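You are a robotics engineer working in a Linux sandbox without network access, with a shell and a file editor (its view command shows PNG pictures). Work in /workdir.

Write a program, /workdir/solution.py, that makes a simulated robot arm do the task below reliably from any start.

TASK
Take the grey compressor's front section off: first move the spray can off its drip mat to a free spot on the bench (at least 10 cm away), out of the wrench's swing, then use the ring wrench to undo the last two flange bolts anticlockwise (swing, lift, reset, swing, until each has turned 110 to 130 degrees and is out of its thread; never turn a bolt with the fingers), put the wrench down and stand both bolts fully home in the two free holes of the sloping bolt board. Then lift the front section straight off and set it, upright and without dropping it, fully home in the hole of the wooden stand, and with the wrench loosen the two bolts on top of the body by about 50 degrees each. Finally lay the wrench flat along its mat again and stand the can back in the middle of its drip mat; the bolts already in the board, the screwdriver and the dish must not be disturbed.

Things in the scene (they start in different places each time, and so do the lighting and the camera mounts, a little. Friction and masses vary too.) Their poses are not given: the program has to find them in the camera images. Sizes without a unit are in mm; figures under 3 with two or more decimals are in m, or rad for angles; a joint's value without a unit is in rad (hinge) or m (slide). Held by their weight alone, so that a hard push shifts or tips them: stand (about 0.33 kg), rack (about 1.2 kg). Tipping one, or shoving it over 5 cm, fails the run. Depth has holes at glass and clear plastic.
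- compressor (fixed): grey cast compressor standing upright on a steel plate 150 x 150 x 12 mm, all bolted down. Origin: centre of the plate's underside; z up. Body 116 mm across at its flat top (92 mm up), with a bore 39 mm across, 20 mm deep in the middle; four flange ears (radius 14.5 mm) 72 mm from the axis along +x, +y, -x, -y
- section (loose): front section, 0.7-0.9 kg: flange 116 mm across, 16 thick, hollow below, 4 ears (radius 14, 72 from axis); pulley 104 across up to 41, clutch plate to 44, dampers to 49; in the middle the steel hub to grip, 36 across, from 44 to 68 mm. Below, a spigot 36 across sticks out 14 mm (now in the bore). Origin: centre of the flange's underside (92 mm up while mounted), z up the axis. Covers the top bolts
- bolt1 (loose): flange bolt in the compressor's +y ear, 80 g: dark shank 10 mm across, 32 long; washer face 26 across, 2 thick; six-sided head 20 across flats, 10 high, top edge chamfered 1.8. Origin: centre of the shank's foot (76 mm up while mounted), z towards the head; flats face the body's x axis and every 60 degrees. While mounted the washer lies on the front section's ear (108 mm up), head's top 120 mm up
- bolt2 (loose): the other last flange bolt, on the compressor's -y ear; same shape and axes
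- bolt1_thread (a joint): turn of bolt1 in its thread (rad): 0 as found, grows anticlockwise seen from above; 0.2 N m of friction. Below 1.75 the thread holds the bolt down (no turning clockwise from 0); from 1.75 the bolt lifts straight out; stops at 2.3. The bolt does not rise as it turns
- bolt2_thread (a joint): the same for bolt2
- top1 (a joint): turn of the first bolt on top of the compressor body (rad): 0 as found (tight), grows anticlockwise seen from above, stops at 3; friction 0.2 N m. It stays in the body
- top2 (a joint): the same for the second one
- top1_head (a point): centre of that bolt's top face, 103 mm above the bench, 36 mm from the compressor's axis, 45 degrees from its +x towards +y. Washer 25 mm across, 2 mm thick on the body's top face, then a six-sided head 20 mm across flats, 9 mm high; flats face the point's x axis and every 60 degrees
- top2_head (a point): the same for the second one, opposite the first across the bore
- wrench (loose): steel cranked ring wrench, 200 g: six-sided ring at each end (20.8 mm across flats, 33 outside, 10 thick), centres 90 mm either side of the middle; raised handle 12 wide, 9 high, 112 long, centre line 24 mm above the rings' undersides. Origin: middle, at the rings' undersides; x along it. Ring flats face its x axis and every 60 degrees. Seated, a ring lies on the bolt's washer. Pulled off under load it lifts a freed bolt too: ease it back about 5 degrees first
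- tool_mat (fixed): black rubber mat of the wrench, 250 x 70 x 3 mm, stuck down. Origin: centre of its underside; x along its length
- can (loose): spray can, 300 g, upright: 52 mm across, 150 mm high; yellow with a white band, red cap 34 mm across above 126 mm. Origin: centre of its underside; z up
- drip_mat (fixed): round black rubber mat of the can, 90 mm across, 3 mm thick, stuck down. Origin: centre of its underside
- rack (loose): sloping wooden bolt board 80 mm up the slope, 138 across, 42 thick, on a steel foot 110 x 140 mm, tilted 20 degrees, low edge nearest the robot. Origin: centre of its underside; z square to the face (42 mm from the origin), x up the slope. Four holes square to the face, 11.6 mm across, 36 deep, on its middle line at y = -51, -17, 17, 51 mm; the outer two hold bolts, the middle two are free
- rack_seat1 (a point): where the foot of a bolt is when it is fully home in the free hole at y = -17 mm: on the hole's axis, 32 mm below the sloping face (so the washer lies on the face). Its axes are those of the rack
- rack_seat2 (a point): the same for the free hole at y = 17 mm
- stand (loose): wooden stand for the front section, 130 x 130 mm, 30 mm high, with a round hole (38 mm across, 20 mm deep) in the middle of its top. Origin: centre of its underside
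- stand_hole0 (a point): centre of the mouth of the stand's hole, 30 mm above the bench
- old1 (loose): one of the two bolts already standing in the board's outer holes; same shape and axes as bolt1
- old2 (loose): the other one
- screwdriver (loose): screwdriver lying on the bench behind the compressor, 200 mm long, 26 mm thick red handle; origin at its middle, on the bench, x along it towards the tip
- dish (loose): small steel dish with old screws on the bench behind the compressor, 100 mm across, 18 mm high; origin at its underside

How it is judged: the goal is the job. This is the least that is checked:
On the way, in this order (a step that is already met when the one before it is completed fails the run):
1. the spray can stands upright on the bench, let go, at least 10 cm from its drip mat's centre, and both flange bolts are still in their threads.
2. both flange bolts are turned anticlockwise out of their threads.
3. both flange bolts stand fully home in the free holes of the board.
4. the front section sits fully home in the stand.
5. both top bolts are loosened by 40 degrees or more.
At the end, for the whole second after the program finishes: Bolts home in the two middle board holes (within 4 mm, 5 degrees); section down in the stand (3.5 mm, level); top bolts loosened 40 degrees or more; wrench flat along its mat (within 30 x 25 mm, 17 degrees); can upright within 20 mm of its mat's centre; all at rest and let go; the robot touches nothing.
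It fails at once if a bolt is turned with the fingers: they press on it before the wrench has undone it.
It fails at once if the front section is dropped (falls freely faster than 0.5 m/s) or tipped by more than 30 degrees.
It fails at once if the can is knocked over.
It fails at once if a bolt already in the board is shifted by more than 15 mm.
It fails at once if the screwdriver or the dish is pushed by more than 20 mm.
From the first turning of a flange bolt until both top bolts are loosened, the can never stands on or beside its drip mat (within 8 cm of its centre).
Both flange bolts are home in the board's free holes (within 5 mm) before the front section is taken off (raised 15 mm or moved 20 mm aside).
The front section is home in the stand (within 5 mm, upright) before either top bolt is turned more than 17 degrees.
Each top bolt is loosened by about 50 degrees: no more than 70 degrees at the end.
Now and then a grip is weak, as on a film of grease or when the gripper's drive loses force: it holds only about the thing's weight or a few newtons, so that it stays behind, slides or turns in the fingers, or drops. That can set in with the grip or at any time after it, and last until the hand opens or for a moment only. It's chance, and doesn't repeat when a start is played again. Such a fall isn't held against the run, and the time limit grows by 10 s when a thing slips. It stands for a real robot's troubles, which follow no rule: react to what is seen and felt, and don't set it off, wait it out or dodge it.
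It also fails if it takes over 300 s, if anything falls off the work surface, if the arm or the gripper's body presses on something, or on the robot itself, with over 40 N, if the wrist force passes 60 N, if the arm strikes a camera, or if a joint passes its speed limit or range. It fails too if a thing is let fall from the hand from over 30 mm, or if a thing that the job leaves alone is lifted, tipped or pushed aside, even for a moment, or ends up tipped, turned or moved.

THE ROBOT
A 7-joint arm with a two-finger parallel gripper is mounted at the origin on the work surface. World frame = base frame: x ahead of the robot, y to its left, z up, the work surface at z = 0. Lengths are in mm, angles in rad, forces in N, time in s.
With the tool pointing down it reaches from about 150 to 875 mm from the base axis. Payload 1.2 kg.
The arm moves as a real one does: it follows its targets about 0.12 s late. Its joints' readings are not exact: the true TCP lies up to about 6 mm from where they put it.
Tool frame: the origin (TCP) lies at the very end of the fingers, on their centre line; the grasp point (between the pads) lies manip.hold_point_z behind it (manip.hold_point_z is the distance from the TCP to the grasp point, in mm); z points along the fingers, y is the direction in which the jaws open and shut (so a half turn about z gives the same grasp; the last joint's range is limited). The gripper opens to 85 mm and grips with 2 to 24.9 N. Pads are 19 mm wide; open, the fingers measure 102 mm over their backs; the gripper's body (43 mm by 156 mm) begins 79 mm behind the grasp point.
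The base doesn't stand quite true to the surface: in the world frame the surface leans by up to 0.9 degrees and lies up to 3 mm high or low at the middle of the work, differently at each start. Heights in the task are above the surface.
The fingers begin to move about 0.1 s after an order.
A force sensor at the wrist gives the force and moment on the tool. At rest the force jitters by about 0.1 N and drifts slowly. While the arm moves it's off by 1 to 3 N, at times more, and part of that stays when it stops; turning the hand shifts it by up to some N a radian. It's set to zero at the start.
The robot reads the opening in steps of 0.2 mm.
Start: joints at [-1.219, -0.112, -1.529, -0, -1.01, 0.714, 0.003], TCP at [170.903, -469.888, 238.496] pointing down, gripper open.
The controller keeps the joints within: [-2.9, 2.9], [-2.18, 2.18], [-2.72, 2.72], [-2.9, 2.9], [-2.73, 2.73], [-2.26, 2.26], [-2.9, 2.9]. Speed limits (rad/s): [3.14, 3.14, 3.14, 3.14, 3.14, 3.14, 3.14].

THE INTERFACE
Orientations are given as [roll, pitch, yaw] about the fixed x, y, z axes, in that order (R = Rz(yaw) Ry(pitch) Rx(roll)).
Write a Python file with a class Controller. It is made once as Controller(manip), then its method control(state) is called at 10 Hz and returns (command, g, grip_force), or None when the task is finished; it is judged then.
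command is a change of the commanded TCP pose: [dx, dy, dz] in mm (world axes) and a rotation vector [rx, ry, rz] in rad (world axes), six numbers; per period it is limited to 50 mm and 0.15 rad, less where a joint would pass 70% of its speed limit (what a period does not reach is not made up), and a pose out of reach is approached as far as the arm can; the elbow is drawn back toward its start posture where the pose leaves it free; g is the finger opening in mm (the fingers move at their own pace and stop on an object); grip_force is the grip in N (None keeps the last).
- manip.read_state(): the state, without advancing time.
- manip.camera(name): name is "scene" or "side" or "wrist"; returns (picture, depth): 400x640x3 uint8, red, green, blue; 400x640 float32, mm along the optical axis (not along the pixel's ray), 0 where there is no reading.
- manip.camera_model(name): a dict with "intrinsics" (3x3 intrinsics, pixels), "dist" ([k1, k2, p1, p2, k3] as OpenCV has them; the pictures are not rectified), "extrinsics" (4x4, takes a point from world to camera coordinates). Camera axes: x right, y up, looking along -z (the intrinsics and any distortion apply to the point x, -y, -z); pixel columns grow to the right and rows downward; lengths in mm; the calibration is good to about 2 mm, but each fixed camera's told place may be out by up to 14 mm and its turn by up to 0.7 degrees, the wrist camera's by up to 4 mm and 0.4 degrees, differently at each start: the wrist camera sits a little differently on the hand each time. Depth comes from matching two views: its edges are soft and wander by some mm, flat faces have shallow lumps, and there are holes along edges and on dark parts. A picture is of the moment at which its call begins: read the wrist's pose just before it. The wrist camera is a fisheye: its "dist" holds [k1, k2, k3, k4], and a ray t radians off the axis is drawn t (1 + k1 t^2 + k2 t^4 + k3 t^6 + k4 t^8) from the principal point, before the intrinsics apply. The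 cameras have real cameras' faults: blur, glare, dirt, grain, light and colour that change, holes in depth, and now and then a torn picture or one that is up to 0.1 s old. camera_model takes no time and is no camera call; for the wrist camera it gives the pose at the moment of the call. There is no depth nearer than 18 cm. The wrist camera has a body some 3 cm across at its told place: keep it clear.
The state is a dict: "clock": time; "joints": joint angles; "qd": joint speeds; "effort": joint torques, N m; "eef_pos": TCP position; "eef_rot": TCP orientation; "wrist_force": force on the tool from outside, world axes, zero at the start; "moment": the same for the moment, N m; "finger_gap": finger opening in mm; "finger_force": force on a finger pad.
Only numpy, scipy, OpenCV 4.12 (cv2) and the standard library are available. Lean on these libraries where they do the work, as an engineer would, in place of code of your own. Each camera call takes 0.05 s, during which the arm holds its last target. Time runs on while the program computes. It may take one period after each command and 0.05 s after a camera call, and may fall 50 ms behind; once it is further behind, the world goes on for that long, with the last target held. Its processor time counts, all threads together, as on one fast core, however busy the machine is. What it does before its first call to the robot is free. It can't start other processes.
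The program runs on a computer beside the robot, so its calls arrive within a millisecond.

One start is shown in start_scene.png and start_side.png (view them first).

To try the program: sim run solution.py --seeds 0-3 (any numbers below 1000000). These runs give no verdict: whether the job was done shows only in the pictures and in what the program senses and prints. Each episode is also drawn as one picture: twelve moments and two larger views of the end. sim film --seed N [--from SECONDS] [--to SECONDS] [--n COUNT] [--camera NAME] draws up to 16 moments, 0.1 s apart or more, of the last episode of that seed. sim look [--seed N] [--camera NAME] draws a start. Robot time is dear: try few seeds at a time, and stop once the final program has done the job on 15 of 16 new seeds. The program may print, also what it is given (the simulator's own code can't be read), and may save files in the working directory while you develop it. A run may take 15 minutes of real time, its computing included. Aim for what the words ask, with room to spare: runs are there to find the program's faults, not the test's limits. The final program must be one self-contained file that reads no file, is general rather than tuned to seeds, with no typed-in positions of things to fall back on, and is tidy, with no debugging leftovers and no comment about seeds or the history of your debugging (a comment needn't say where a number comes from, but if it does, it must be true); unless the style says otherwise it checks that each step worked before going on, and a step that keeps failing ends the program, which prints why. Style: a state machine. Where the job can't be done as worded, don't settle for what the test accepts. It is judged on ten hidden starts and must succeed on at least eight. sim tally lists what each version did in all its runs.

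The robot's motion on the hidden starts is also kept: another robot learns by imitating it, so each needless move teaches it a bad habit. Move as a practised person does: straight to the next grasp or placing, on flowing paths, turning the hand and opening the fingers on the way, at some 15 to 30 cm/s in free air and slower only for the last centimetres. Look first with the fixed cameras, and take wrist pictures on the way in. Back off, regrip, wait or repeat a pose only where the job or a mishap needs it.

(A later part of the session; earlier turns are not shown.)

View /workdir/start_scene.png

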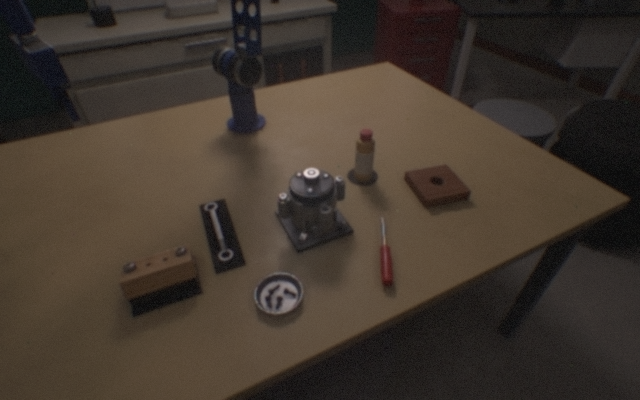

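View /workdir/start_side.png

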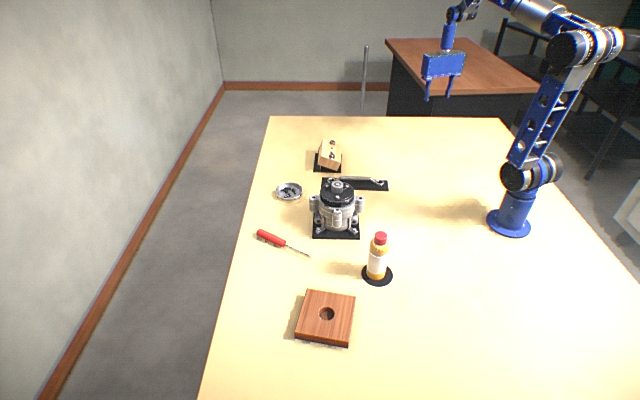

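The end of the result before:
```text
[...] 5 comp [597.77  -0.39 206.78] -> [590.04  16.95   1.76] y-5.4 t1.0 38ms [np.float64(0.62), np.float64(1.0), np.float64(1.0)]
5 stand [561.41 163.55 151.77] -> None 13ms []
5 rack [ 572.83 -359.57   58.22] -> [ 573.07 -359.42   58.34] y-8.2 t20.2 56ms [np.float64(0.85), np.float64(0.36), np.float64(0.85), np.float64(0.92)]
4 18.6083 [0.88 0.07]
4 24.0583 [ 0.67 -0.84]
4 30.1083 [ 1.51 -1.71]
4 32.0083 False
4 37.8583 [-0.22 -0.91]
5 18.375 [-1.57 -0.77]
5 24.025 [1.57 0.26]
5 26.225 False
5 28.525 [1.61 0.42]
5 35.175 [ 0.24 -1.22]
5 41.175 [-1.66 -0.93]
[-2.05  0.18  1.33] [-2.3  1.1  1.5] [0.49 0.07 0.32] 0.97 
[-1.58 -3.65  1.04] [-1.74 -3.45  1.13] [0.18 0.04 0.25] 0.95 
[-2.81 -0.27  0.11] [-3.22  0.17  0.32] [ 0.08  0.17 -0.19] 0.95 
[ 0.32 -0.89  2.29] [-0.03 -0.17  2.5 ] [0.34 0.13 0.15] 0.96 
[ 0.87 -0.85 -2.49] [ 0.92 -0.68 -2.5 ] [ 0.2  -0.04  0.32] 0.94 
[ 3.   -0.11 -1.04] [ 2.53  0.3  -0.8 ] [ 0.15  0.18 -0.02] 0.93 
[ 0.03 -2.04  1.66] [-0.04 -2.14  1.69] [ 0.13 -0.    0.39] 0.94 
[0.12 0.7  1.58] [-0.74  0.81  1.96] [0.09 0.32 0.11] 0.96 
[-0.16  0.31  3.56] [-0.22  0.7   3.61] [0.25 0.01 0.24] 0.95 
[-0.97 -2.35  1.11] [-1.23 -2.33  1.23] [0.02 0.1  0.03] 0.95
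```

```bash
cd /workdir; PYTHONPATH=dev python3 - <<'E'
from ed import *
rep('''Gate = namedtuple("Gate", "pose point tolerance")       # not to be passed until the point is lined up\n''','')
cut("class Slip(","Leg = ","")
rep("""        self.held_width = None
        self.trail = deque(maxlen=5)
""","""        self.held_width = None
        self.grip_failed = False
        self.trail, self.forces = deque(maxlen=5), deque(maxlen=4)
""")
cut("        self.trail.append(self.pose)","    def hold(",'''        self.trail.append(self.pose)
        self.forces.append(self.force)
        if norm(self.force) > FORCE_LIMIT >= force_before:
            raise Setback("the hand met too much resistance")
        if self.held_width is not None:
            self.check_grip()

    def check_grip(self):
        if self.gap < 0.7 * self.held_width:
            self.held_width = None
            raise Setback("it slid out of the fingers")
        if self.squeeze < 0.6 * FULL_GRIP and not self.grip_failed:
            self.grip_failed = True
            raise Setback("the grip has gone weak")

''')
cut("    def on_line(","    def grip(",'''    def relax(self):
        """Stop pressing forward."""
        yield from self.step(self.target @ pose_of(apply(inv(self.target), self.pose[:3, 3])[2] * UP))

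    def travel(self, *legs, until=None):
        """Follow the legs; returns True if `until` ended the move early."""
        for pose in plan_path(self.target, legs):
            yield from self.step(pose)
            if until and until():
                yield from self.relax()
                return True
        return False

    def insert(self, mouth, point, depth, speed, limit):
        """Advance along the fingers until `point` of the tool is about `depth` past its place at the
        pose `mouth`, or is stopped by a force of `limit`. The hand slows before the mouth until it is in line.
        """
        rest = np.median(self.forces, 0)
        advance = (apply(inv(mouth) @ self.target, point) - point)[2]
        while advance < depth + 5:
            reached = apply(inv(mouth) @ self.pose, point) - point
            if advance < 2:
                pace = CREEP if norm(reached[:2]) < 0.5 else np.clip(-3 * advance, 3, CREEP)
            else:
                pace = np.clip(5 * (depth - advance), TOUCH, speed)
            advance += pace * PERIOD
            yield from self.step(mouth @ pose_of(advance * UP))
            if (rest - self.force) @ mouth[:3, 2] > limit and advance > -3:
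                yield from self.relax()
                break

    def feeler(self, limit, place):
        """A test for the force against the fingertips growing by `limit` once the hand is near `place`."""
        free, near = deque([self.force], maxlen=7), False

        def touched():
            nonlocal near
            near = near or norm((self.pose - place)[:3, 3]) < 8
            if not near:
                free.append(self.force)
            return near and (np.median(free, 0) - self.force) @ self.target[:3, 2] > limit

        return touched

''')
cut("        for k in range(15):\n            before","        if abs(self.gap - width)",'''        still = 0
        while still < 3 and self.squeeze < 0.95 * FULL_GRIP:
            before = self.gap
            yield from self.hold(1)
            still += before - self.gap < 0.5
''')
rep("        self.held_width = width\n","        self.held_width, self.grip_failed = width, False\n        self.check_grip()\n")
cut("@dataclass(eq=False)","    @property\n    def remaining",'''@dataclass(eq=False)
class Bolt:
    """Angles are in the frame of `head`."""
    head: np.ndarray            # pose of the top face's centre, x towards a flat as the bolt was found
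    outward: float              # direction away from the compressor's axis
    on_flange: bool
    turned: float = 0.0
    in_doubt: bool = False      # whether `turned` needs checking against a picture

''')
cut("    def fetch_can(self):",None,'''    def fetch_can(self):
        arm = self.arm
        arm.opening = FULL_GAP
        yield from self.go(Leg(hand_pose(self.can[:3, 3] + (CAN_HEIGHT + 55) * UP, 0)))
        self.can, view = yield from self.sight("can", lambda view: find_can(view, upright(self.can[:3, 3])))
        if self.drip_mat is None:
            self.drip_mat = find_drip_mat(view, self.can)
            if self.drip_mat is None:
                raise Setback("cannot see the drip mat")
            self.correct_survey("can", self.can)
        grasp = self.can @ pose_of(80 * UP) @ DOWN
        yield from self.go(Leg(shifted(grasp, 80 * UP), FAST, 15), Leg(grasp, BRISK))
        self.in_hand = inv(grasp) @ self.can
        self.empty_force = np.median(arm.forces, 0)
        yield from arm.grip(CAN_WIDTH)
        self.leave_upwards((3, CREEP, 0), (20, NEAR, 10))
        return State.SET_CAN

    def set_can(self):
        arm, start = self.arm, self.arm.target
        goal = (self.drip_mat if self.section_home else self.parking_spot()) @ inv(self.in_hand)
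        touched = arm.feeler(2, goal)

        def landed():
            aloft = all(pose[2, 3] > max(start[2, 3], goal[2, 3]) + 9 for pose in list(arm.trail)[-2:])
            if aloft and all(force[2] > self.empty_force[2] - 1.4 for force in list(arm.forces)[-2:]):
                raise Setback("the can's weight has left the hand")
            return touched()

        if not (yield from self.go(Leg(shifted(goal, 20 * UP), BRISK, 10), Leg(shifted(goal, 3 * UP), NEAR, 0),
                                   Leg(shifted(goal, -12 * UP), CREEP), until=landed)):
            raise Setback("the can was not felt to land")
        yield from self.let_go_of_can()
        return State.WITHDRAW if self.section_home else State.FETCH_WRENCH

    def let_go_of_can(self):
        self.can = upright((*(self.arm.pose @ self.in_hand)[:2, 3], self.can[2, 3]))
        yield from self.arm.release(FULL_GAP)
        self.leave_upwards((118, FAST, 30))

    def recover_can(self):
        """Go back over where its foot may have caught, stand it there and let go."""
        arm = self.arm
        if arm.opening == 0:
            arm.held_width, back = None, arm.trail[-4]
            down = shifted(back, (self.can - back @ self.in_hand)[2, 3] * UP)
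            yield from arm.halt()
            yield from self.go(Leg(back, BRISK))
            yield from self.go(Leg(shifted(down, -4 * UP), SLOW), until=lambda: (arm.force - self.empty_force)[2] > 1)
            yield from self.let_go_of_can()
        return State.FETCH_CAN

    # -------- the wrench

    def fetch_wrench(self):
        arm = self.arm
        guess = self.rough["tool_mat"] if self.tool_mat is None else self.tool_mat
        yield from self.go(Leg(shifted(guess @ DOWN, 183 * UP), FAST, 60), Leg(shifted(guess @ DOWN, 110 * UP)))
        wrench, view = yield from self.sight("wrench", lambda view: find_wrench(view, guess))
        if self.tool_mat is None:
            self.tool_mat = find_tool_mat(view, wrench)
            if self.tool_mat is None:
                raise Setback("cannot see the wrench's mat")
            self.correct_survey("tool_mat", self.tool_mat)
        dbg('wrench on mat', (inv(self.tool_mat) @ wrench)[:3, 3], yaw_of(inv(self.tool_mat) @ wrench) / DEG)
        return (yield from self.take_wrench(wrench))

    def take_wrench(self, wrench):
        arm = self.arm
        arm.opening = 32
        grasp = wrench @ pose_of((4, 0, HANDLE_HEIGHT - self.manip.hold_point_z)) @ DOWN
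        yield from self.go(Leg(grasp @ pose_of(-30 * UP), FAST, 15), Leg(grasp, NEAR))
        self.wrench, self.in_hand = wrench, inv(arm.pose) @ wrench
        self.in_hand[1, 3] = 0
        yield from arm.grip(HANDLE_WIDTH)
        self.track_wrench(slide=1.5)
        self.lift_wrench()
        if self.compressor is None:
            return State.LOCATE_BOLTS
        return State.SEAT_RING if self.to_turn else State.LAY_WRENCH

    def lift_wrench(self):
        """Have the next move start with the wrench rising to where it clears the compressor."""
        self.ring_over = None
        clear = self.rough["compressor"][2, 3] + (TOP_BOLT_TOP + 22 if self.section_home else HUB_TOP + 12)
        rise = max(clear - (self.arm.target @ self.in_hand)[2, 3], 20)
        self.leave_upwards((4, CREEP, 0), (rise, CARRY, min(50, rise - 16)))

    def track_wrench(self, view=None, slide=0.4):
        """Bring the wrench's pose in the hand up to date; returns the picture used."""
        for _ in range(3):
            view = view or self.arm.look()
            wrench = find_held_wrench(view, view.hand @ self.in_hand, slide)
            if wrench is not None:
                self.in_hand = inv(view.hand) @ wrench
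                dbg('   ring', apply(self.in_hand, (90, 0, 0)), turn_between(DOWN, self.in_hand) / DEG)
                if tilt_of(DOWN @ self.in_hand) < 9 * DEG:
                    return view
            view = None
        self.arm.grip_failed = True
        raise Setback("the wrench has shifted in the fingers")

    def ring_at(self, bolt, place, angle):
        """The hand's pose that puts the underside of the working ring at `place` from a bolt's top."""
        return bolt.head @ upright(place, angle) @ pose_of((-RING_OFFSET, 0, 0)) @ inv(self.in_hand)

    def ring_from(self, bolt):
        """Where the underside of the working ring now is, from a bolt's top."""
        return inv(bolt.head) @ self.arm.pose @ self.in_hand @ pose_of((RING_OFFSET, 0, 0))

    def locate_bolts(self):
        rough = self.rough["compressor"]
        side = np.sign((self.tool_mat - rough)[1, 3])
        yield from self.go(Leg(hand_pose(rough[:3, 3] + (-55, -8, HUB_TOP + 42), 0), CARRY))
        self.compressor, _ = yield from self.sight("compressor", lambda view: find_compressor(view, rough))
        self.section = self.compressor @ pose_of(BODY_TOP * UP)
        dbg('comp', self.compressor[:3, 3], yaw_of(self.compressor) / DEG, (self.compressor - rough)[:3, 3])
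        self.to_turn = [Bolt(self.compressor @ pose_of(EAR_RADIUS * along(a) + FLANGE_BOLT_TOP * UP), a, True)
                        for a in (-side * np.pi / 2, side * np.pi / 2)]
        self.to_stand = self.to_turn[::-1]
        self.top_bolts = [Bolt(self.compressor @ pose_of(TOP_BOLT_RADIUS * along(a) + TOP_BOLT_TOP * UP), a, False)
                          for a in (45 * DEG, -135 * DEG)]
        return State.SEAT_RING

    def approach_bolt(self, bolt):
        """Bring the ring close beside a bolt and look at it; returns the leg that leads on over it."""
        angle = bolt.starting_angle()
        high, low = (58, 32) if bolt.on_flange else (22, 20)
        aside = 31 * along(angle + np.pi / 2)
        aside *= 1 if aside @ self.ring_from(bolt)[:3, 3] > 0 else -1
        if self.ring_over is not None:
            last = self.departure[-1].pose
            self.departure.append(Leg(shifted(last, (high - 9) * UP), CARRY, 20))
        yield from self.go(Leg(self.ring_at(bolt, aside + high * UP, angle), FAST, 20),
                           Leg(self.ring_at(bolt, aside + low * UP, angle), BRISK))
        self.ring_over = None
        head, view = yield from self.sight("bolt", lambda view: find_spot(view, bolt.head, 7), 0.6)
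        dbg('spot', (inv(bolt.head) @ head)[:2, 3], 'flats', wrap(find_flats(view, head) - bolt.turned, SIXTH) / DEG)
        bolt.head = head
        if bolt.in_doubt:
            bolt.turned, bolt.in_doubt = nearest(find_flats(view, head), bolt.turned, SIXTH), False
        self.track_wrench(view)
        return Leg(self.ring_at(bolt, (low - 3) * UP, bolt.starting_angle()), BRISK, 10)

    def seat_ring(self):
        arm, bolt = self.arm, self.to_turn[0]
        if self.ring_over is bolt:
            arc = np.linspace(yaw_of(self.ring_from(bolt)), bolt.starting_angle(), 7)[2:-1]
            legs = [Leg(self.ring_at(bolt, z * UP, angle)) for angle, z in zip(arc, (13, 15, 14, 12))]
        else:
            legs = [(yield from self.approach_bolt(bolt))]
        self.ring_over = bolt
        for twist in np.array([0, 0, -7, 7, -16, 16]) * DEG:
            angle = bolt.starting_angle() + twist
            yield from self.go(*legs, Leg(self.ring_at(bolt, 6 * UP, angle), BRISK))
            head = find_spot(self.track_wrench(), bolt.head, 1.8)
            dbg('hover', head is not None and (inv(bolt.head) @ head)[:2, 3])
            aim = 0 * UP if head is None else 0.6 * (inv(bolt.head) @ head)[:3, 3]
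            yield from arm.insert(self.ring_at(bolt, aim, angle), apply(self.in_hand, (RING_OFFSET, 0, 0)),
                                  bolt.head_height, CREEP, 1.4)
            head = find_spot(self.track_wrench(), bolt.head, 2.5)
            dbg('seat', self.ring_from(bolt)[:3, 3], head is not None and (inv(bolt.head) @ head)[:2, 3])
            bolt.head = bolt.head if head is None else head
            if self.ring_from(bolt)[2, 3] < 3.5 - bolt.head_height:
                return State.SWING
            legs = []
        bolt.in_doubt = True
        raise Setback("the ring does not go on the bolt")

    def swing(self):
        arm, bolt = self.arm, self.to_turn[0]
        ring, fitting, before = self.ring_from(bolt), bolt.starting_angle(), bolt.turned
        seat, start, end = (ring[2, 3] + 1.2) * UP, yaw_of(ring), fitting + bolt.stroke + RING_PLAY
        shares = np.linspace(0, 1, 7 + int((end - start) / (7 * DEG)))[1:]
        rest_force, rest_moment, torques = arm.force, arm.moment, []
        bolt.in_doubt = True
        for share in (*shares ** 2 * (3 - 2 * shares), 1):
            yield from arm.step(self.ring_at(bolt, seat, start + share * (end - start)))
            bolt.turned = before + max(0, yaw_of(self.ring_from(bolt)) - fitting - RING_PLAY)
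            lever = (arm.pose - bolt.head)[:3, 3] / 1000
            torques.append(-(arm.moment - rest_moment + np.cross(lever, arm.force - rest_force))[2])
        dbg('swung', round(bolt.turned / DEG, 1), np.array(torques))
        if np.median(torques[4:]) < 0.11:
            bolt.turned = before
            raise Setback("the wrench swung without turning the bolt")
        bolt.in_doubt = False
        eased = end - 7 * DEG
        self.departure = [Leg(self.ring_at(bolt, seat, eased), NEAR, 0.1), Leg(self.ring_at(bolt, 9 * UP, eased), SLOW, 4)]
        if bolt.remaining < 4 * DEG:
            self.to_turn.pop(0)
        return State.SEAT_RING if self.to_turn else State.LAY_WRENCH

    def put_wrench_on_mat(self):
        arm = self.arm
        goal, last = self.tool_mat @ inv(self.in_hand), self.departure[-1].pose
        clear = shifted(last, (8 if self.section_home else 22) * UP)
        landed = yield from self.go(Leg(clear, CARRY, 10), Leg(shifted(goal, (clear - goal)[2, 3] * UP), FAST, 60),
                                    Leg(shifted(goal, 3 * UP), CARRY, 0), Leg(shifted(goal, -8 * UP), CREEP),
                                    until=arm.feeler(2.5, goal))
        dbg('wrench down', landed, (arm.pose - goal)[:3, 3])
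        self.wrench, self.ring_over = self.tool_mat, None
        yield from arm.release(32)
        return landed

    def lay_wrench(self):
        if not (yield from self.put_wrench_on_mat()):
            raise Setback("the wrench was not felt to land")
        self.leave_upwards((170, FAST, 60))
        return State.FETCH_CAN if self.section_home else State.FETCH_BOLT

    def recover_wrench(self):
        arm = self.arm
        yield from arm.halt()
        if arm.opening == 0:
            held = arm.target @ self.in_hand
            just_lifted = norm((held - self.wrench)[:3, 3]) < 40
            if arm.held_width is not None and not arm.grip_failed:
                self.lift_wrench()
                return State.LOCATE_BOLTS if self.compressor is None else State.SEAT_RING if self.to_turn else State.LAY_WRENCH
            if arm.held_width is not None and just_lifted:
                yield from self.go(Leg(self.wrench @ inv(self.in_hand), NEAR))
            elif arm.held_width is not None and not (self.ring_over and self.ring_from(self.ring_over)[2, 3] < -5):
                self.lift_wrench()
                yield from self.put_wrench_on_mat()
            elif not just_lifted:
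                self.wrench = held
            yield from arm.release(32)
        place = self.rough["tool_mat"] if self.wrench is None else self.wrench
        guess = upright((*place[:2, 3], self.rough["tool_mat"][2, 3]), yaw_of(place))
        vantage = shifted(guess @ DOWN, (115 if place[2, 3] < 30 else 215) * UP)
        self.leave_upwards((max((vantage - arm.target)[2, 3], 0), FAST, 30))
        yield from self.go(Leg(vantage))
        wrench, _ = yield from self.sight("wrench", lambda view: find_wrench(view, guess))
        dbg('found', wrench[:3, 3], tilt_of(wrench) / DEG)
        return (yield from self.take_wrench(wrench))

    # -------- the flange bolts

    def fetch_bolt(self):
        arm, bolt = self.arm, self.to_stand[0]
        arm.opening = 32
        guess = bolt.head @ upright(0, nearest(bolt.turned + np.pi / 2, self.rack_side * np.pi / 2, SIXTH))
        yield from self.go(Leg(shifted(guess @ DOWN, 66 * UP), FAST, 25), Leg(shifted(guess @ DOWN, 25 * UP)))
        head, view = yield from self.sight("bolt", lambda view: find_spot(view, guess, 7), 0.8)
        dbg('bolt', (head - guess)[:2, 3], 'turned', 120 + wrap(find_flats(view, shifted(bolt.head, (head - guess)[:3, 3])), SIXTH) / DEG)
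        yield from self.go(Leg(head @ pose_of(-8.5 * UP) @ DOWN, NEAR))
        yield from arm.grip(BOLT_FLATS)
        self.in_hand = inv(arm.pose) @ head
        self.track_bolt()
        rest = arm.force
        across = np.sin(bolt.outward) * self.rack_side < 0
        self.leave_upwards((6, CREEP, 0), (35, NEAR, 0), (101 if across else 60, CARRY, 15))
        if across:
            self.departure.append(Leg(shifted(self.departure[-1].pose, 2 * (self.compressor - head)[:3, 3] * (1, 1, 0)), CARRY))
        self.empty_force = rest
        return State.STAND_BOLT

    def track_bolt(self, view=None):
        """Bring the bolt's pose in the hand up to date; returns the picture used."""
        for _ in range(3):
            view = view or self.arm.look()
            head = find_spot(view, view.hand @ self.in_hand, 3)
            if head is not None:
                self.in_hand = inv(view.hand) @ head
                dbg('   head', self.in_hand[:3, 3])
                return view
            view = None
        self.arm.grip_failed = True
        raise Setback("the bolt has shifted in the fingers")

    def foot_at(self, face, place):
        """The hand's pose that holds the bolt square to the board, its foot at `place` from the face's centre."""
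        return face @ upright(place + BOLT_LENGTH * UP, self.rack_side * np.pi / 2) @ inv(self.in_hand)

    def stand_bolt(self):
        arm, side = self.arm, self.rack_side
        hole = np.array([0, side * (-17 if len(self.to_stand) == 2 else 17), 0])

        def check_pull():
            if (self.empty_force - arm.force)[2] > 8:
                raise Setback("the bolt does not come out")

        def find_board(view):
            hide_bolt(view, view.hand @ self.in_hand)
            return find_rack(view, self.rough["rack"]) if self.rack is None else refine_rack(view, self.rack)

        if self.rack is None:
            vantage = self.foot_at(self.rough["rack"] @ pose_of(60 * UP, (0, -RACK_SLOPE, 0)), (0, -45 * side, 50))
        else:
            vantage = self.foot_at(self.rack, hole + (0, -10 * side, 40))
        yield from self.go(Leg(vantage, CARRY), until=check_pull)
        self.rack, view = yield from self.sight("board", find_board, 0.6)
        dbg('rack', self.rack[:3, 3], yaw_of(self.rack) / DEG, (self.rack - self.rough['rack'])[:3, 3])
        landmark = find_spot(view, self.rack @ pose_of((0, 51 * side, BOLT_LENGTH - SHANK_LENGTH)), 3)
        self.track_bolt(view)
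        legs = [Leg(self.foot_at(self.rack, hole + 22 * UP), BRISK, 8)]
        for offset in (0, 0, *1.3 * along(side * np.array([90, -90, 30, 150, -30, -150]) * DEG)):
            yield from self.go(*legs, Leg(self.foot_at(self.rack, hole + offset + 7 * UP), NEAR))
            view = self.track_bolt()
            again = None if landmark is None else find_spot(view, landmark, 4)
            if again is not None:       # the hole is hidden by now, so follow the outer bolt
                dbg('drift', (inv(landmark) @ again)[:2, 3])
                self.rack, landmark = shifted(self.rack, (again - landmark)[:3, 3]), again
            foot = apply(self.in_hand, -BOLT_LENGTH * UP)
            yield from arm.insert(self.foot_at(self.rack, hole + offset), foot, SHANK_LENGTH, SLOW, 4.5)
            reached = apply(inv(self.rack) @ arm.pose, foot)
            dbg('insert', reached - hole)
            if reached[2] < 3 - SHANK_LENGTH:
                self.track_bolt()
                return (yield from self.let_go_of_bolt())
            legs = []
        raise Setback("the bolt does not go into its hole")

    def let_go_of_bolt(self):
        yield from self.arm.release(32)
        self.to_stand.pop(0)
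        out = self.arm.target @ pose_of(-30 * UP)
        self.departure = [Leg(out, FAST, 15), Leg(shifted(out, (0, -70 * self.rack_side, 95)))]
        return State.FETCH_BOLT if self.to_stand else State.FETCH_SECTION

    def recover_bolt(self):
        yield from self.arm.halt()
        for k in range(3):
            self.arm.look()
            yield from self.arm.hold(3)
        return State.DONE

    recover_section = recover_bolt

    # -------- the front section

    def fetch_section(self):
        arm = self.arm
        hold = upright(51 * UP, -yaw_of(self.section)) @ DOWN
        yield from self.go(Leg(shifted(self.section @ hold, 48 * UP)))
        arm.opening = 54
        self.section, _ = yield from self.sight("front section", lambda view: refine_section(view, self.section))
        grasp = self.section @ hold
        yield from self.go(Leg(grasp @ pose_of(-25 * UP), NEAR, 8), Leg(grasp, NEAR))
        self.in_hand = inv(hold)
        yield from arm.grip(HUB_WIDTH)
        self.section, view = yield from self.sight("front section", lambda view: refine_section(view, self.section))
        self.in_hand = inv(view.hand) @ self.section
        dbg('section', self.in_hand[:3, 3])
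        self.leave_upwards((20, CREEP, 0), (46, NEAR, 10))
        return State.SET_SECTION

    def set_section(self):
        arm = self.arm
        spigot = apply(self.in_hand, -SPIGOT_LENGTH * UP)

        def spigot_at(place):
            yaw = yaw_of(self.section) - yaw_of(self.stand)
            return self.stand @ upright(place + (STAND_HEIGHT + SPIGOT_LENGTH) * UP, yaw) @ inv(self.in_hand)

        def past_section(view):
            hide_section(view, view.hand @ self.in_hand)
            return view

        lifted = self.departure[-1].pose
        way = (self.rough["stand"] - lifted)[:3, 3] * (1, 1, 0)
        yield from self.go(Leg(shifted(lifted, way * (1 - 150 / norm(way))), CARRY))
        self.stand, _ = yield from self.sight("stand", lambda view: find_stand(past_section(view), self.rough["stand"]))
        dbg('stand', self.stand[:3, 3], (self.stand - self.rough['stand'])[:3, 3])
        legs = [Leg(spigot_at(45 * UP), CARRY, 25)]
        for offset in (0, 0, *1.5 * along(np.arange(6) * SIXTH)):
            yield from self.go(*legs, Leg(spigot_at(offset + 8 * UP), NEAR))
            closer = refine_stand(past_section(arm.look()), self.stand)
            dbg('drift', closer is not None and (closer - self.stand)[:3, 3])
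            self.stand = self.stand if closer is None else closer
            yield from arm.insert(spigot_at(offset + 0 * UP), spigot, SPIGOT_LENGTH + 3, CREEP, 5)
            reached = apply(inv(self.stand) @ arm.pose, spigot) - STAND_HEIGHT * UP
            dbg('enter', reached)
            if reached[2] < 3 - SPIGOT_LENGTH:
                return (yield from self.let_go_of_section())
            legs = []
        raise Setback("the front section does not go into the stand")

    def let_go_of_section(self):
        yield from self.arm.release(54)
        self.section_home, self.to_turn = True, self.top_bolts
        self.leave_upwards((60, FAST, 30))
        return State.FETCH_WRENCH

    def withdraw(self):
        yield from self.go(Leg(hand_pose(self.can[:3, 3] + (CAN_HEIGHT + 55) * UP, 0)))
        self.can, _ = yield from self.sight("can", lambda view: find_can(view, self.can))
        dbg('can', (self.can - self.drip_mat)[:3, 3])
        return State.DONE if norm((self.can - self.drip_mat)[:2, 3]) < 10 else State.FETCH_CAN
''')
rep('''    @property
    def head_height(self):
        return 10.0 if self.on_flange else 9.0
''','''    @property
    def stroke(self):
        """How far the next swing is to turn it."""
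        return self.remaining if self.remaining < 66 * DEG else SIXTH

    @property
    def head_height(self):
        return 10.0 if self.on_flange else 9.0

    def starting_angle(self):
        """The wrench's direction that fits the head and leaves room for the swing, handle towards the robot."""
        half_swing = (self.stroke + RING_PLAY) / 2
        room = (106 if self.on_flange else 150) * DEG
        middles = wrap(self.turned + SIXTH * np.arange(6) + half_swing)
        middles = middles[np.abs(wrap(middles + np.pi - self.outward)) + half_swing < room]
        return min(middles, key=lambda middle: abs(middle + yaw_of(self.head))) - half_swing
''')
rep("def find_held_wrench(view, guess):","def find_held_wrench(view, guess, slide):");rep("(0.4, 0.2, 0.2, 0.01","(slide, 0.2, 0.2, 0.01")
rep("upright(head - 0.7 * UP)","head @ pose_of(-0.7 * UP)")
rep("        return upright(spots[np.argmax(np.minimum(margin, 15) - 0.1 * norm(spots - mat, axis=1))])","        return shifted(self.drip_mat, spots[np.argmax(np.minimum(margin, 15) - 0.1 * norm(spots - mat, axis=1))] - mat)")
cut("        mat, compressor = self.drip_mat","        room =",'''        mat, compressor = self.drip_mat[:3, 3], self.rough["compressor"][:3, 3]
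        rings = np.vstack([radius * along(np.arange(0, 360, 10) * DEG) for radius in (135, 160, 185, 210)])
        spots = apply(self.drip_mat, rings - MAT_THICKNESS * UP)
''')
rep("RING_PLAY = 9.5 * DEG ","RING_PLAY = 11.0 * DEG")
rep("eased = end - 7 * DEG","eased = end - 8 * DEG")
E
cat > dev/inj1.py <<'E'
_C2=Controller
class Controller(_C2):
    n=0;weak=False
    def control(s,st):
        r=_C2.control(s,st)
        if r is None or s.n>170: return None
        if s.n: s.n+=1
        elif s.to_turn and s.to_turn[0].turned>.4: s.n=1;s.weak=True
        if r[1]>0: s.weak=False
        return (r[0],r[1],5.0) if s.weak else r
E
time dev/go.sh 0-2; dev/go.sh 3 dev/inj1.py
```

```text
seed 0: ran (96.65 s, 0.3 s of it while the program computed)
  peaks (forces smoothed over 0.04 s; joint_speed as a share of its limit): {'wrist_N': 9.12, 'joint_speed': 0.49}
  printed:
    LOG 249600
       7.5 SET_CAN: the can's weight has left the hand
      17.0 wrench on mat [-4.06  1.74  0.  ] -1.0716555478606777
      18.5    ring [-85.63  -0.48  14.48] [ 0.02 -0.28  0.25]
      20.8 comp [585.02  -4.98   4.22] -12.348078947860738 [-11.28   6.36   1.52]
      22.8 spot [-1.59  0.38] flats 1.9396291119069096
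      22.8    ring [-85.67  -0.97  15.04] [0.13 0.08 0.53]
      23.6    ring [-86.12  -0.67  13.82] [ 0.11 -0.69  0.34]
      23.6 hover [-0.   -0.36]
      25.3    ring [-86.49  -0.83  12.33] [ 0.09 -1.63  0.42]
      25.3 seat [  0.47  -0.4  -11.67] [ 0.06 -0.19]
      27.1 swung 59.3 [0.02 0.04 0.04 0.01 0.2  0.23 0.15 0.21 0.19 0.17 0.17 0.19 0.2  0.1  0.14 0.14 0.12]
      29.4    ring [-86.43  -0.8   12.74] [ 0.12 -1.36  0.4 ]
      29.4 hover [-0.2  -0.96]
      31.2    ring [-86.61  -0.99  11.76] [ 0.15 -1.97  0.52]
      31.2 seat [  0.09  -0.89 -11.96] [-0.21 -0.71]
      33.0 swung 119.4 [-0.01  0.01  0.01  0.03  0.17  0.21  0.13  0.23  0.18  0.21  0.14  0.17  0.16  0.12  0.13  0.11  0.12]
      35.2 spot [ 0.62 -0.17] flats 2.682590501694269
      35.2    ring [-85.85  -0.82  13.77] [-0.21 -0.71  0.38]
      36.1    ring [-85.86  -0.72  13.65] [-0.44 -0.78  0.26]
      36.1 hover [ 0.28 -0.2 ]
      38.2    ring [-86.34  -0.75  12.29] [-0.22 -1.64  0.27]
      38.2 seat [  1.22  -0.24 -11.41] [ 0.91 -0.4 ]
      40.0 swung 59.3 [0.04 0.05 0.04 0.07 0.26 0.24 0.27 0.26 0.27 0.27 0.26 0.23 0.19 0.18 0.16 0.16 0.15]
      42.2    ring [-85.88  -0.81  13.52] [-0.36 -0.85  0.26]
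      42.2 hover [-1.29 -0.61]
      43.7    ring [-86.52  -0.76  11.71] [-0.22 -2.    0.26]
      43.7 seat [ -0.53  -0.44 -11.43] [-0.87 -0.63]
      45.5 swung 119.4 [ 0.04  0.03 -0.02  0.05  0.26  0.22  0.33  0.16  0.09  0.17  0.19  0.14  0.08  0.14  0.14  0.1   0.11]
      48.6 wrench down True [ 0.78  0.73 -1.96]
      51.6 bolt [0.5  1.58] turned 117.80947598688903
      52.8    head [-0.38 -0.34 -8.36]
      55.3 rack [ 554.96 -365.04   63.37] 2.0732641406084467 [-5.95  8.24 60.67]
      55.3    head [-0.27 -0.59 -8.36]
      56.2    head [-0.32 -0.58 -8.36]
      56.2 drift [0.57 0.02]
      58.1 insert [-1.04 -2.1  -3.8 ]
      58.5    head [-0.33 -0.57 -8.36]
      58.5 drift [-0.84 -0.43]
      61.4 insert [  0.09  -0.63 -32.11]
      61.4    head [-0.26 -0.59 -8.36]
      64.3 bolt [0.97 1.22] turned 121.80709644036047
      65.4    head [-0.47 -0.26 -8.36]
      69.0 rack [ 555.25 -365.48   63.8 ] 2.057491655777899 [-5.66  7.8  61.11]
      69.0    head [-0.43 -0.54 -8.36]
      69.9    head [-0.44 -0.52 -8.36]
      69.9 drift [-0.03 -0.25]
      72.0 insert [ -0.16  -1.31 -31.63]
      72.0    head [-0.44 -0.52 -8.36]
      76.4 section [ 0.2  -0.09 51.15]
      79.2 stand [594.05 365.3    7.98] [-3.81  0.53  5.28]
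      80.8 drift [-1.64 -1.19 -0.02]
      82.3 enter [ -0.12   0.28 -10.2 ]
      82.8 drift [0.35 0.34 0.  ]
      83.8 enter [-1.64  1.25  4.07]
      84.2 drift [-0.57 -1.12 -0.02]
      85.0 enter [0.75 0.83 3.49]
      85.3 drift [-0.44  0.06  0.  ]
      86.5 enter [-0.15  2.88  3.77]
      86.9 drift [0.14 0.05 0.  ]
      88.0 enter [-2.3   3.74  3.4 ]
      88.5 drift [-0.81 -0.33 -0.  ]
      89.6 enter [-2.49 -0.58  1.4 ]
      90.0 drift [1.09 0.11 0.  ]
      91.8 enter [-1.32  0.63 -6.83]
      92.2 drift [ 1.74 -3.44 -0.05]
      94.2 enter [ 0.41 -0.03 -5.39]
      94.2 SET_SECTION: the front section does not go into the stand
      95.3 Job done.
seed 1: ran (109.22 s, 0.62 s of it while the program computed)
  peaks (forces smoothed over 0.04 s; joint_speed as a share of its limit): {'wrist_N': 9.42, 'joint_speed': 0.46}
  printed:
    LOG 275133
      12.3 wrench on mat [6.37 1.51 0.  ] 3.0761923001577007
      13.8    ring [-85.1  -0.3  14.7] [-0.18 -0.15  0.13]
      13.9 LOCATE_BOLTS: the grip has gone weak
      15.5 found [ 525.26 -209.68    6.34] 0.4459083275781869
      17.0    ring [-85.11  -0.25  14.69] [-0.25 -0.16  0.09]
      19.5 comp [581.06  23.01   2.77] 11.28656654958249 [-9.67  8.11 -0.58]
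      21.2 spot [-1.33  0.15] flats -1.2732846073779636
      21.2    ring [-85.64  -0.25  14.19] [-0.24 -0.49  0.1 ]
      22.1    ring [-85.1   -0.42  14.73] [-0.56 -0.14  0.19]
      22.1 hover [ 0.17 -0.25]
      24.4    ring [-85.55  -0.39  12.95] [-0.25 -1.26  0.16]
      24.4 seat [  0.51  -0.65 -12.26] [ 0.32 -0.25]
      26.1 swung 59.4 [0.05 0.04 0.05 0.05 0.24 0.21 0.25 0.28 0.25 0.29 0.27 0.26 0.17 0.26 0.22 0.21 0.19]
      28.4    ring [-85.4   -0.61  13.71] [-0.35 -0.78  0.27]
      28.4 hover False
      30.3    ring [-85.77  -0.54  12.43] [-0.07 -1.59  0.23]
      30.3 seat [ -0.11  -0.28 -12.57] [-0.2  -0.26]
      32.0 swung 119.4 [0.07 0.01 0.   0.03 0.17 0.23 0.19 0.25 0.24 0.26 0.19 0.25 0.24 0.2  0.2  0.19 0.19]
      34.3 spot [ 0.35 -0.24] flats -4.508491895510268
      34.3    ring [-85.27  -0.18  14.47] [-0.39 -0.31 -0.05]
      35.3    ring [-85.12  -0.05  14.43] [-0.64 -0.33 -0.19]
      35.3 hover [ 0.1  -0.09]
      37.1    ring [-85.71   0.09  12.96] [-0.56 -1.27 -0.23]
      37.1 seat [  0.97  -0.03 -11.82] [ 0.8  -0.54]
      38.9 swung 59.4 [0.03 0.09 0.04 0.07 0.22 0.21 0.2  0.22 0.29 0.21 0.17 0.18 0.23 0.15 0.2  0.16 0.16]
      41.2    ring [-85.65  -0.18  14.19] [-0.69 -0.49 -0.1 ]
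      41.2 hover [-0.47  0.1 ]
      43.8    ring [-86.09   0.16  12.13] [-0.54 -1.79 -0.28]
      43.8 seat [ -0.05   0.36 -12.1 ] [-0.22  0.09]
      45.6 swung 119.4 [0.04 0.03 0.05 0.07 0.25 0.27 0.23 0.26 0.23 0.14 0.19 0.21 0.21 0.2  0.18 0.2  0.16]
      49.2 wrench down True [ 0.58 -0.32 -2.  ]
      52.3 bolt [-0.99  0.9 ] turned 120.46933973731865
      53.4    head [-0.63  0.03 -8.36]
      56.6 rack [555.12 359.54  64.05] 7.908181234619542 [-1.04  6.67 60.71]
      56.6    head [-0.81  0.03 -8.36]
      57.7    head [-0.75  0.01 -8.36]
      57.7 drift [-0.13 -0.07]
      60.2 insert [  0.59   0.13 -32.52]
      60.2    head [-0.67 -0.02 -8.36]
      62.6 bolt [0.47 2.21] turned 119.45529827631624
      63.7    head [ 2.18 -0.01 -8.36]
      66.3 rack [554.82 360.04  63.63] 7.82051811868682 [-1.34  7.17 60.28]
      66.3    head [ 2.12  0.09 -8.36]
      67.2    head [ 2.11 -0.01 -8.36]
      67.2 drift [ 0.07 -0.1 ]
      69.0 insert [  0.58   0.23 -31.48]
      69.0    head [ 2.14  0.05 -8.36]
      73.4 section [-0.12  0.13 51.16]
      76.2 stand [ 593.57 -359.26    2.19] [ 4.07  2.92 -1.15]
      77.8 drift [ 1.24 -1.7  -0.02]
      79.6 enter [  0.34   0.66 -12.69]
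      81.7 wrench on mat [0.84 0.77 0.1 ] -0.38774815319845335
      83.2    ring [-85.16  -0.3   14.42] [-0.3  -0.3   0.14]
      85.9 spot [-0.98 -0.15] flats -1.121984036365459
      85.9    ring [-84.95  -0.59  15.54] [-0.39  0.41  0.32]
      86.8    ring [-85.08  -0.77  16.01] [-0.31  0.69  0.43]
      86.8 hover [0.35 0.26]
      88.3    ring [-85.24  -0.69  14.95] [-0.28  0.01  0.36]
      88.3 seat [  0.04   0.01 -12.39] [0.08 0.1 ]
      89.9 swung 49.4 [0.04 0.04 0.08 0.25 0.27 0.3  0.27 0.28 0.28 0.33 0.25 0.24 0.2  0.18 0.18]
      92.2 spot [-0.32  0.14] flats -2.1009375085097153
      92.2    ring [-85.67  -0.24  13.89] [-0.3  -0.66  0.11]
      93.1    ring [-85.14  -0.94  15.42] [-0.21  0.3   0.57]
      93.1 hover [0.49 1.64]
      94.3    ring [-84.99  -0.37  15.8 ] [-0.64  0.54  0.21]
      94.3 seat [-0.56 -0.62 -8.36] [-0.19 -0.5 ]
      95.8 swung 49.3 [0.05 0.03 0.1  0.16 0.37 0.34 0.33 0.32 0.41 0.35 0.39 0.31 0.28 0.27 0.28]
      98.8 wrench down True [ 0.56 -0.1  -2.06]
     107.8 can [-1.43  2.24 -0.09]
     107.8 Job done.
seed 2: ran (109.53 s, 0.28 s of it while the program computed)
  peaks (forces smoothed over 0.04 s; joint_speed as a share of its limit): {'wrist_N': 9.12, 'joint_speed': 0.45}
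  printed:
    LOG 235502
       5.9 SET_CAN: the grip has gone weak
      15.6 wrench on mat [1.65 5.45 0.  ] 1.8343153416012874
      17.1    ring [-85.43   0.01  13.71] [ 0.06 -0.8   0.07]
      19.3 comp [573.45  -3.82   1.07] -10.101859098499949 [-11.9   11.16   2.36]
      21.3 spot [-0.63  0.45] flats 1.8520431509698867
      21.3    ring [-85.87  -0.28  14.55] [ 0.03 -0.27  0.23]
      22.2    ring [-86.2   -0.2   13.71] [-0.   -0.79  0.15]
      22.2 hover [-0.1  -0.16]
      23.9    ring [-86.37  -0.1   11.63] [ 0.   -2.09  0.07]
      23.9 seat [  0.29  -0.21 -11.96] [ 0.1  -0.29]
      25.6 swung 59.5 [0.01 0.04 0.11 0.03 0.2  0.22 0.26 0.22 0.3  0.28 0.29 0.26 0.24 0.19 0.22 0.23 0.21]
      27.9    ring [-87.16  -0.21   9.91] [ 0.16 -3.16  0.11]
      27.9 hover [-0.8  -0.54]
      30.3    ring [-87.47  -0.16   7.22] [ 0.3  -4.85  0.05]
      30.3 seat [ -0.42  -0.45 -11.43] [-0.65 -0.61]
      32.0 swung 119.5 [-0.01  0.01 -0.01  0.05  0.2   0.2   0.24  0.21  0.21  0.18  0.2   0.2   0.17  0.17  0.2   0.2   0.24]
      34.3 spot [0.01 0.31] flats 9.230660635660296
      34.3    ring [-88.02   0.01   9.71] [ 0.42 -3.27 -0.05]
      35.2    ring [-88.13   0.02   9.85] [ 0.77 -3.18 -0.04]
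      35.2 hover [ 0.18 -0.34]
      37.0    ring [-88.24   0.21   6.72] [ 0.69 -5.13 -0.26]
      37.0 seat [ -0.31  -0.29 -11.27] [-0.38 -0.69]
      38.7 swung 59.2 [0.03 0.05 0.04 0.01 0.15 0.27 0.24 0.23 0.24 0.22 0.24 0.2  0.26 0.19 0.25 0.22 0.25]
      41.0    ring [-87.3    0.07   9.58] [ 0.89 -3.37 -0.17]
      41.0 hover [0.62 0.24]
      42.5    ring [-88.11   0.25   5.64] [ 0.74 -5.83 -0.3 ]
      42.5 seat [  0.55   0.45 -10.28] [0.48 0.06]
      44.2 swung 119.1 [-0.02  0.05  0.02  0.07  0.23  0.23  0.28  0.29  0.29  0.26  0.24  0.26  0.23  0.16  0.19  0.18  0.22]
      47.3 wrench down True [0.72 1.08 0.32]
      50.1 bolt [0.55 0.69] turned 110.99731626924273
      51.2    head [ 0.25 -0.13 -8.36]
      54.7 rack [584.2  366.01  66.69] 4.288077967822111 [-13.31  -7.64  67.98]
      54.7    head [ 0.29 -0.02 -8.36]
      55.5    head [ 0.25 -0.1  -8.36]
      55.5 drift [-0.14 -0.27]
      57.5 insert [  0.89   0.19 -32.36]
      57.5    head [ 0.31 -0.09 -8.36]
      59.9 bolt [ 1.9  -0.44] turned 117.93000090781977
      61.1    head [ 0.06 -0.07 -8.35]
      63.8 rack [584.27 366.12  66.34] 4.206589619841815 [-13.23  -7.53  67.62]
      63.8    head [ 0.17 -0.1  -8.35]
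      64.7    head [ 0.13 -0.12 -8.35]
      64.7 drift [-0.01 -0.15]
      67.1 insert [  0.47   0.06 -31.73]
      67.1    head [ 0.13 -0.1  -8.35]
      71.5 section [ 0.02  0.1  51.16]
      74.2 stand [ 580.05 -355.57   -2.71] [ 0.97 -0.06 -1.42]
      75.8 drift [ 0.3  -1.21 -0.01]
      77.7 enter [  0.8    0.77 -13.31]
      79.8 wrench on mat [1.32 1.51 0.07] 0.06325603813922914
      81.3    ring [-85.18   0.1   13.63] [-0.01 -0.82  0.  ]
      84.1 spot [-0.6   0.13] flats -2.028707525874288
      84.1    ring [-85.25  -0.3   15.9 ] [-0.12  0.61  0.23]
      85.0    ring [-85.39   0.19  13.83] [-0.09 -0.69 -0.14]
      85.0 hover [0.15 0.13]
      87.2    ring [-85.45  -0.01  13.43] [-0.01 -0.94 -0.07]
      87.2 seat [  0.23  -0.15 -11.06] [ 0.34 -0.04]
      88.8 swung 49.3 [0.03 0.04 0.02 0.14 0.27 0.27 0.25 0.24 0.24 0.2  0.19 0.25 0.21 0.22 0.22]
      90.6 spot [-0.13  0.  ] flats -2.0444031857094163
      90.6    ring [-85.13   0.1   14.56] [-0.24 -0.23 -0.19]
      91.5    ring [-85.6   -0.18  12.99] [-0.23 -1.22 -0.11]
      91.5 hover [0.06 0.19]
      92.7    ring [-85.48   0.1   13.55] [-0.43 -0.88 -0.29]
      92.7 seat [ 0.62  0.27 -4.85] [ 0.14 -0.4 ]
      93.3    ring [-85.01  -0.14  14.58] [-0.5  -0.22 -0.19]
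      93.3 hover [0.22 0.21]
      94.8    ring [-85.57   0.26  12.58] [-0.51 -1.49 -0.4 ]
      94.8 seat [  0.38   0.4  -10.13] [0.09 0.1 ]
      96.4 swung 49.1 [0.04 0.02 0.04 0.13 0.29 0.31 0.31 0.24 0.23 0.24 0.18 0.21 0.15 0.14 0.14]
      99.4 wrench down True [ 1.08  1.08 -1.95]
     108.1 can [0.93 1.62 0.13]
     108.1 Job done.
seed 0 drawn, picture: /workdir/pics/film_24_0.png
seed 1 drawn, picture: /workdir/pics/film_24_1.png
seed 2 drawn, picture: /workdir/pics/film_24_2.png
3 run

seed 3: ran (29.1 s, 0.15 s of it while the program computed)
  peaks (forces smoothed over 0.04 s; joint_speed as a share of its limit): {'wrist_N': 3.7, 'joint_speed': 0.47}
  printed:
    LOG 240497
      10.8 wrench on mat [0.   2.84 0.  ] -0.6221476396664285
      12.2    ring [-85.98  -0.24  14.08] [-0.18 -0.49  0.16]
      14.8 comp [567.95  -5.98  -1.53] 2.0634654132589265 [-7.76  5.69  0.24]
      15.9 spot [ 0.51 -0.61] flats -4.122562530083696
      15.9    ring [-85.98  -0.23  14.13] [-0.29 -0.48  0.21]
      16.8    ring [-86.37  -0.19  13.03] [-0.15 -1.17  0.19]
      16.8 hover False
      19.4    ring [-86.81   0.13  11.12] [ 0.07 -2.38 -0.08]
      19.4 seat [ 1.11  0.04 -9.93] [ 0.55 -0.35]
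      20.4 SWING: the grip has gone weak
      22.6 RECOVER_WRENCH: cannot see the wrench
      23.9 RECOVER_WRENCH: cannot see the wrench
      25.2 RECOVER_WRENCH: cannot see the wrench
      26.5 RECOVER_WRENCH: cannot see the wrench
      27.8 RECOVER_WRENCH: cannot see the wrench
      27.8 Giving up: RECOVER_WRENCH keeps failing.
seed 3 drawn, picture: /workdir/pics/film_25_3.png
1 run


real	4m33.934s
user	0m0.103s
sys	0m0.023s
```

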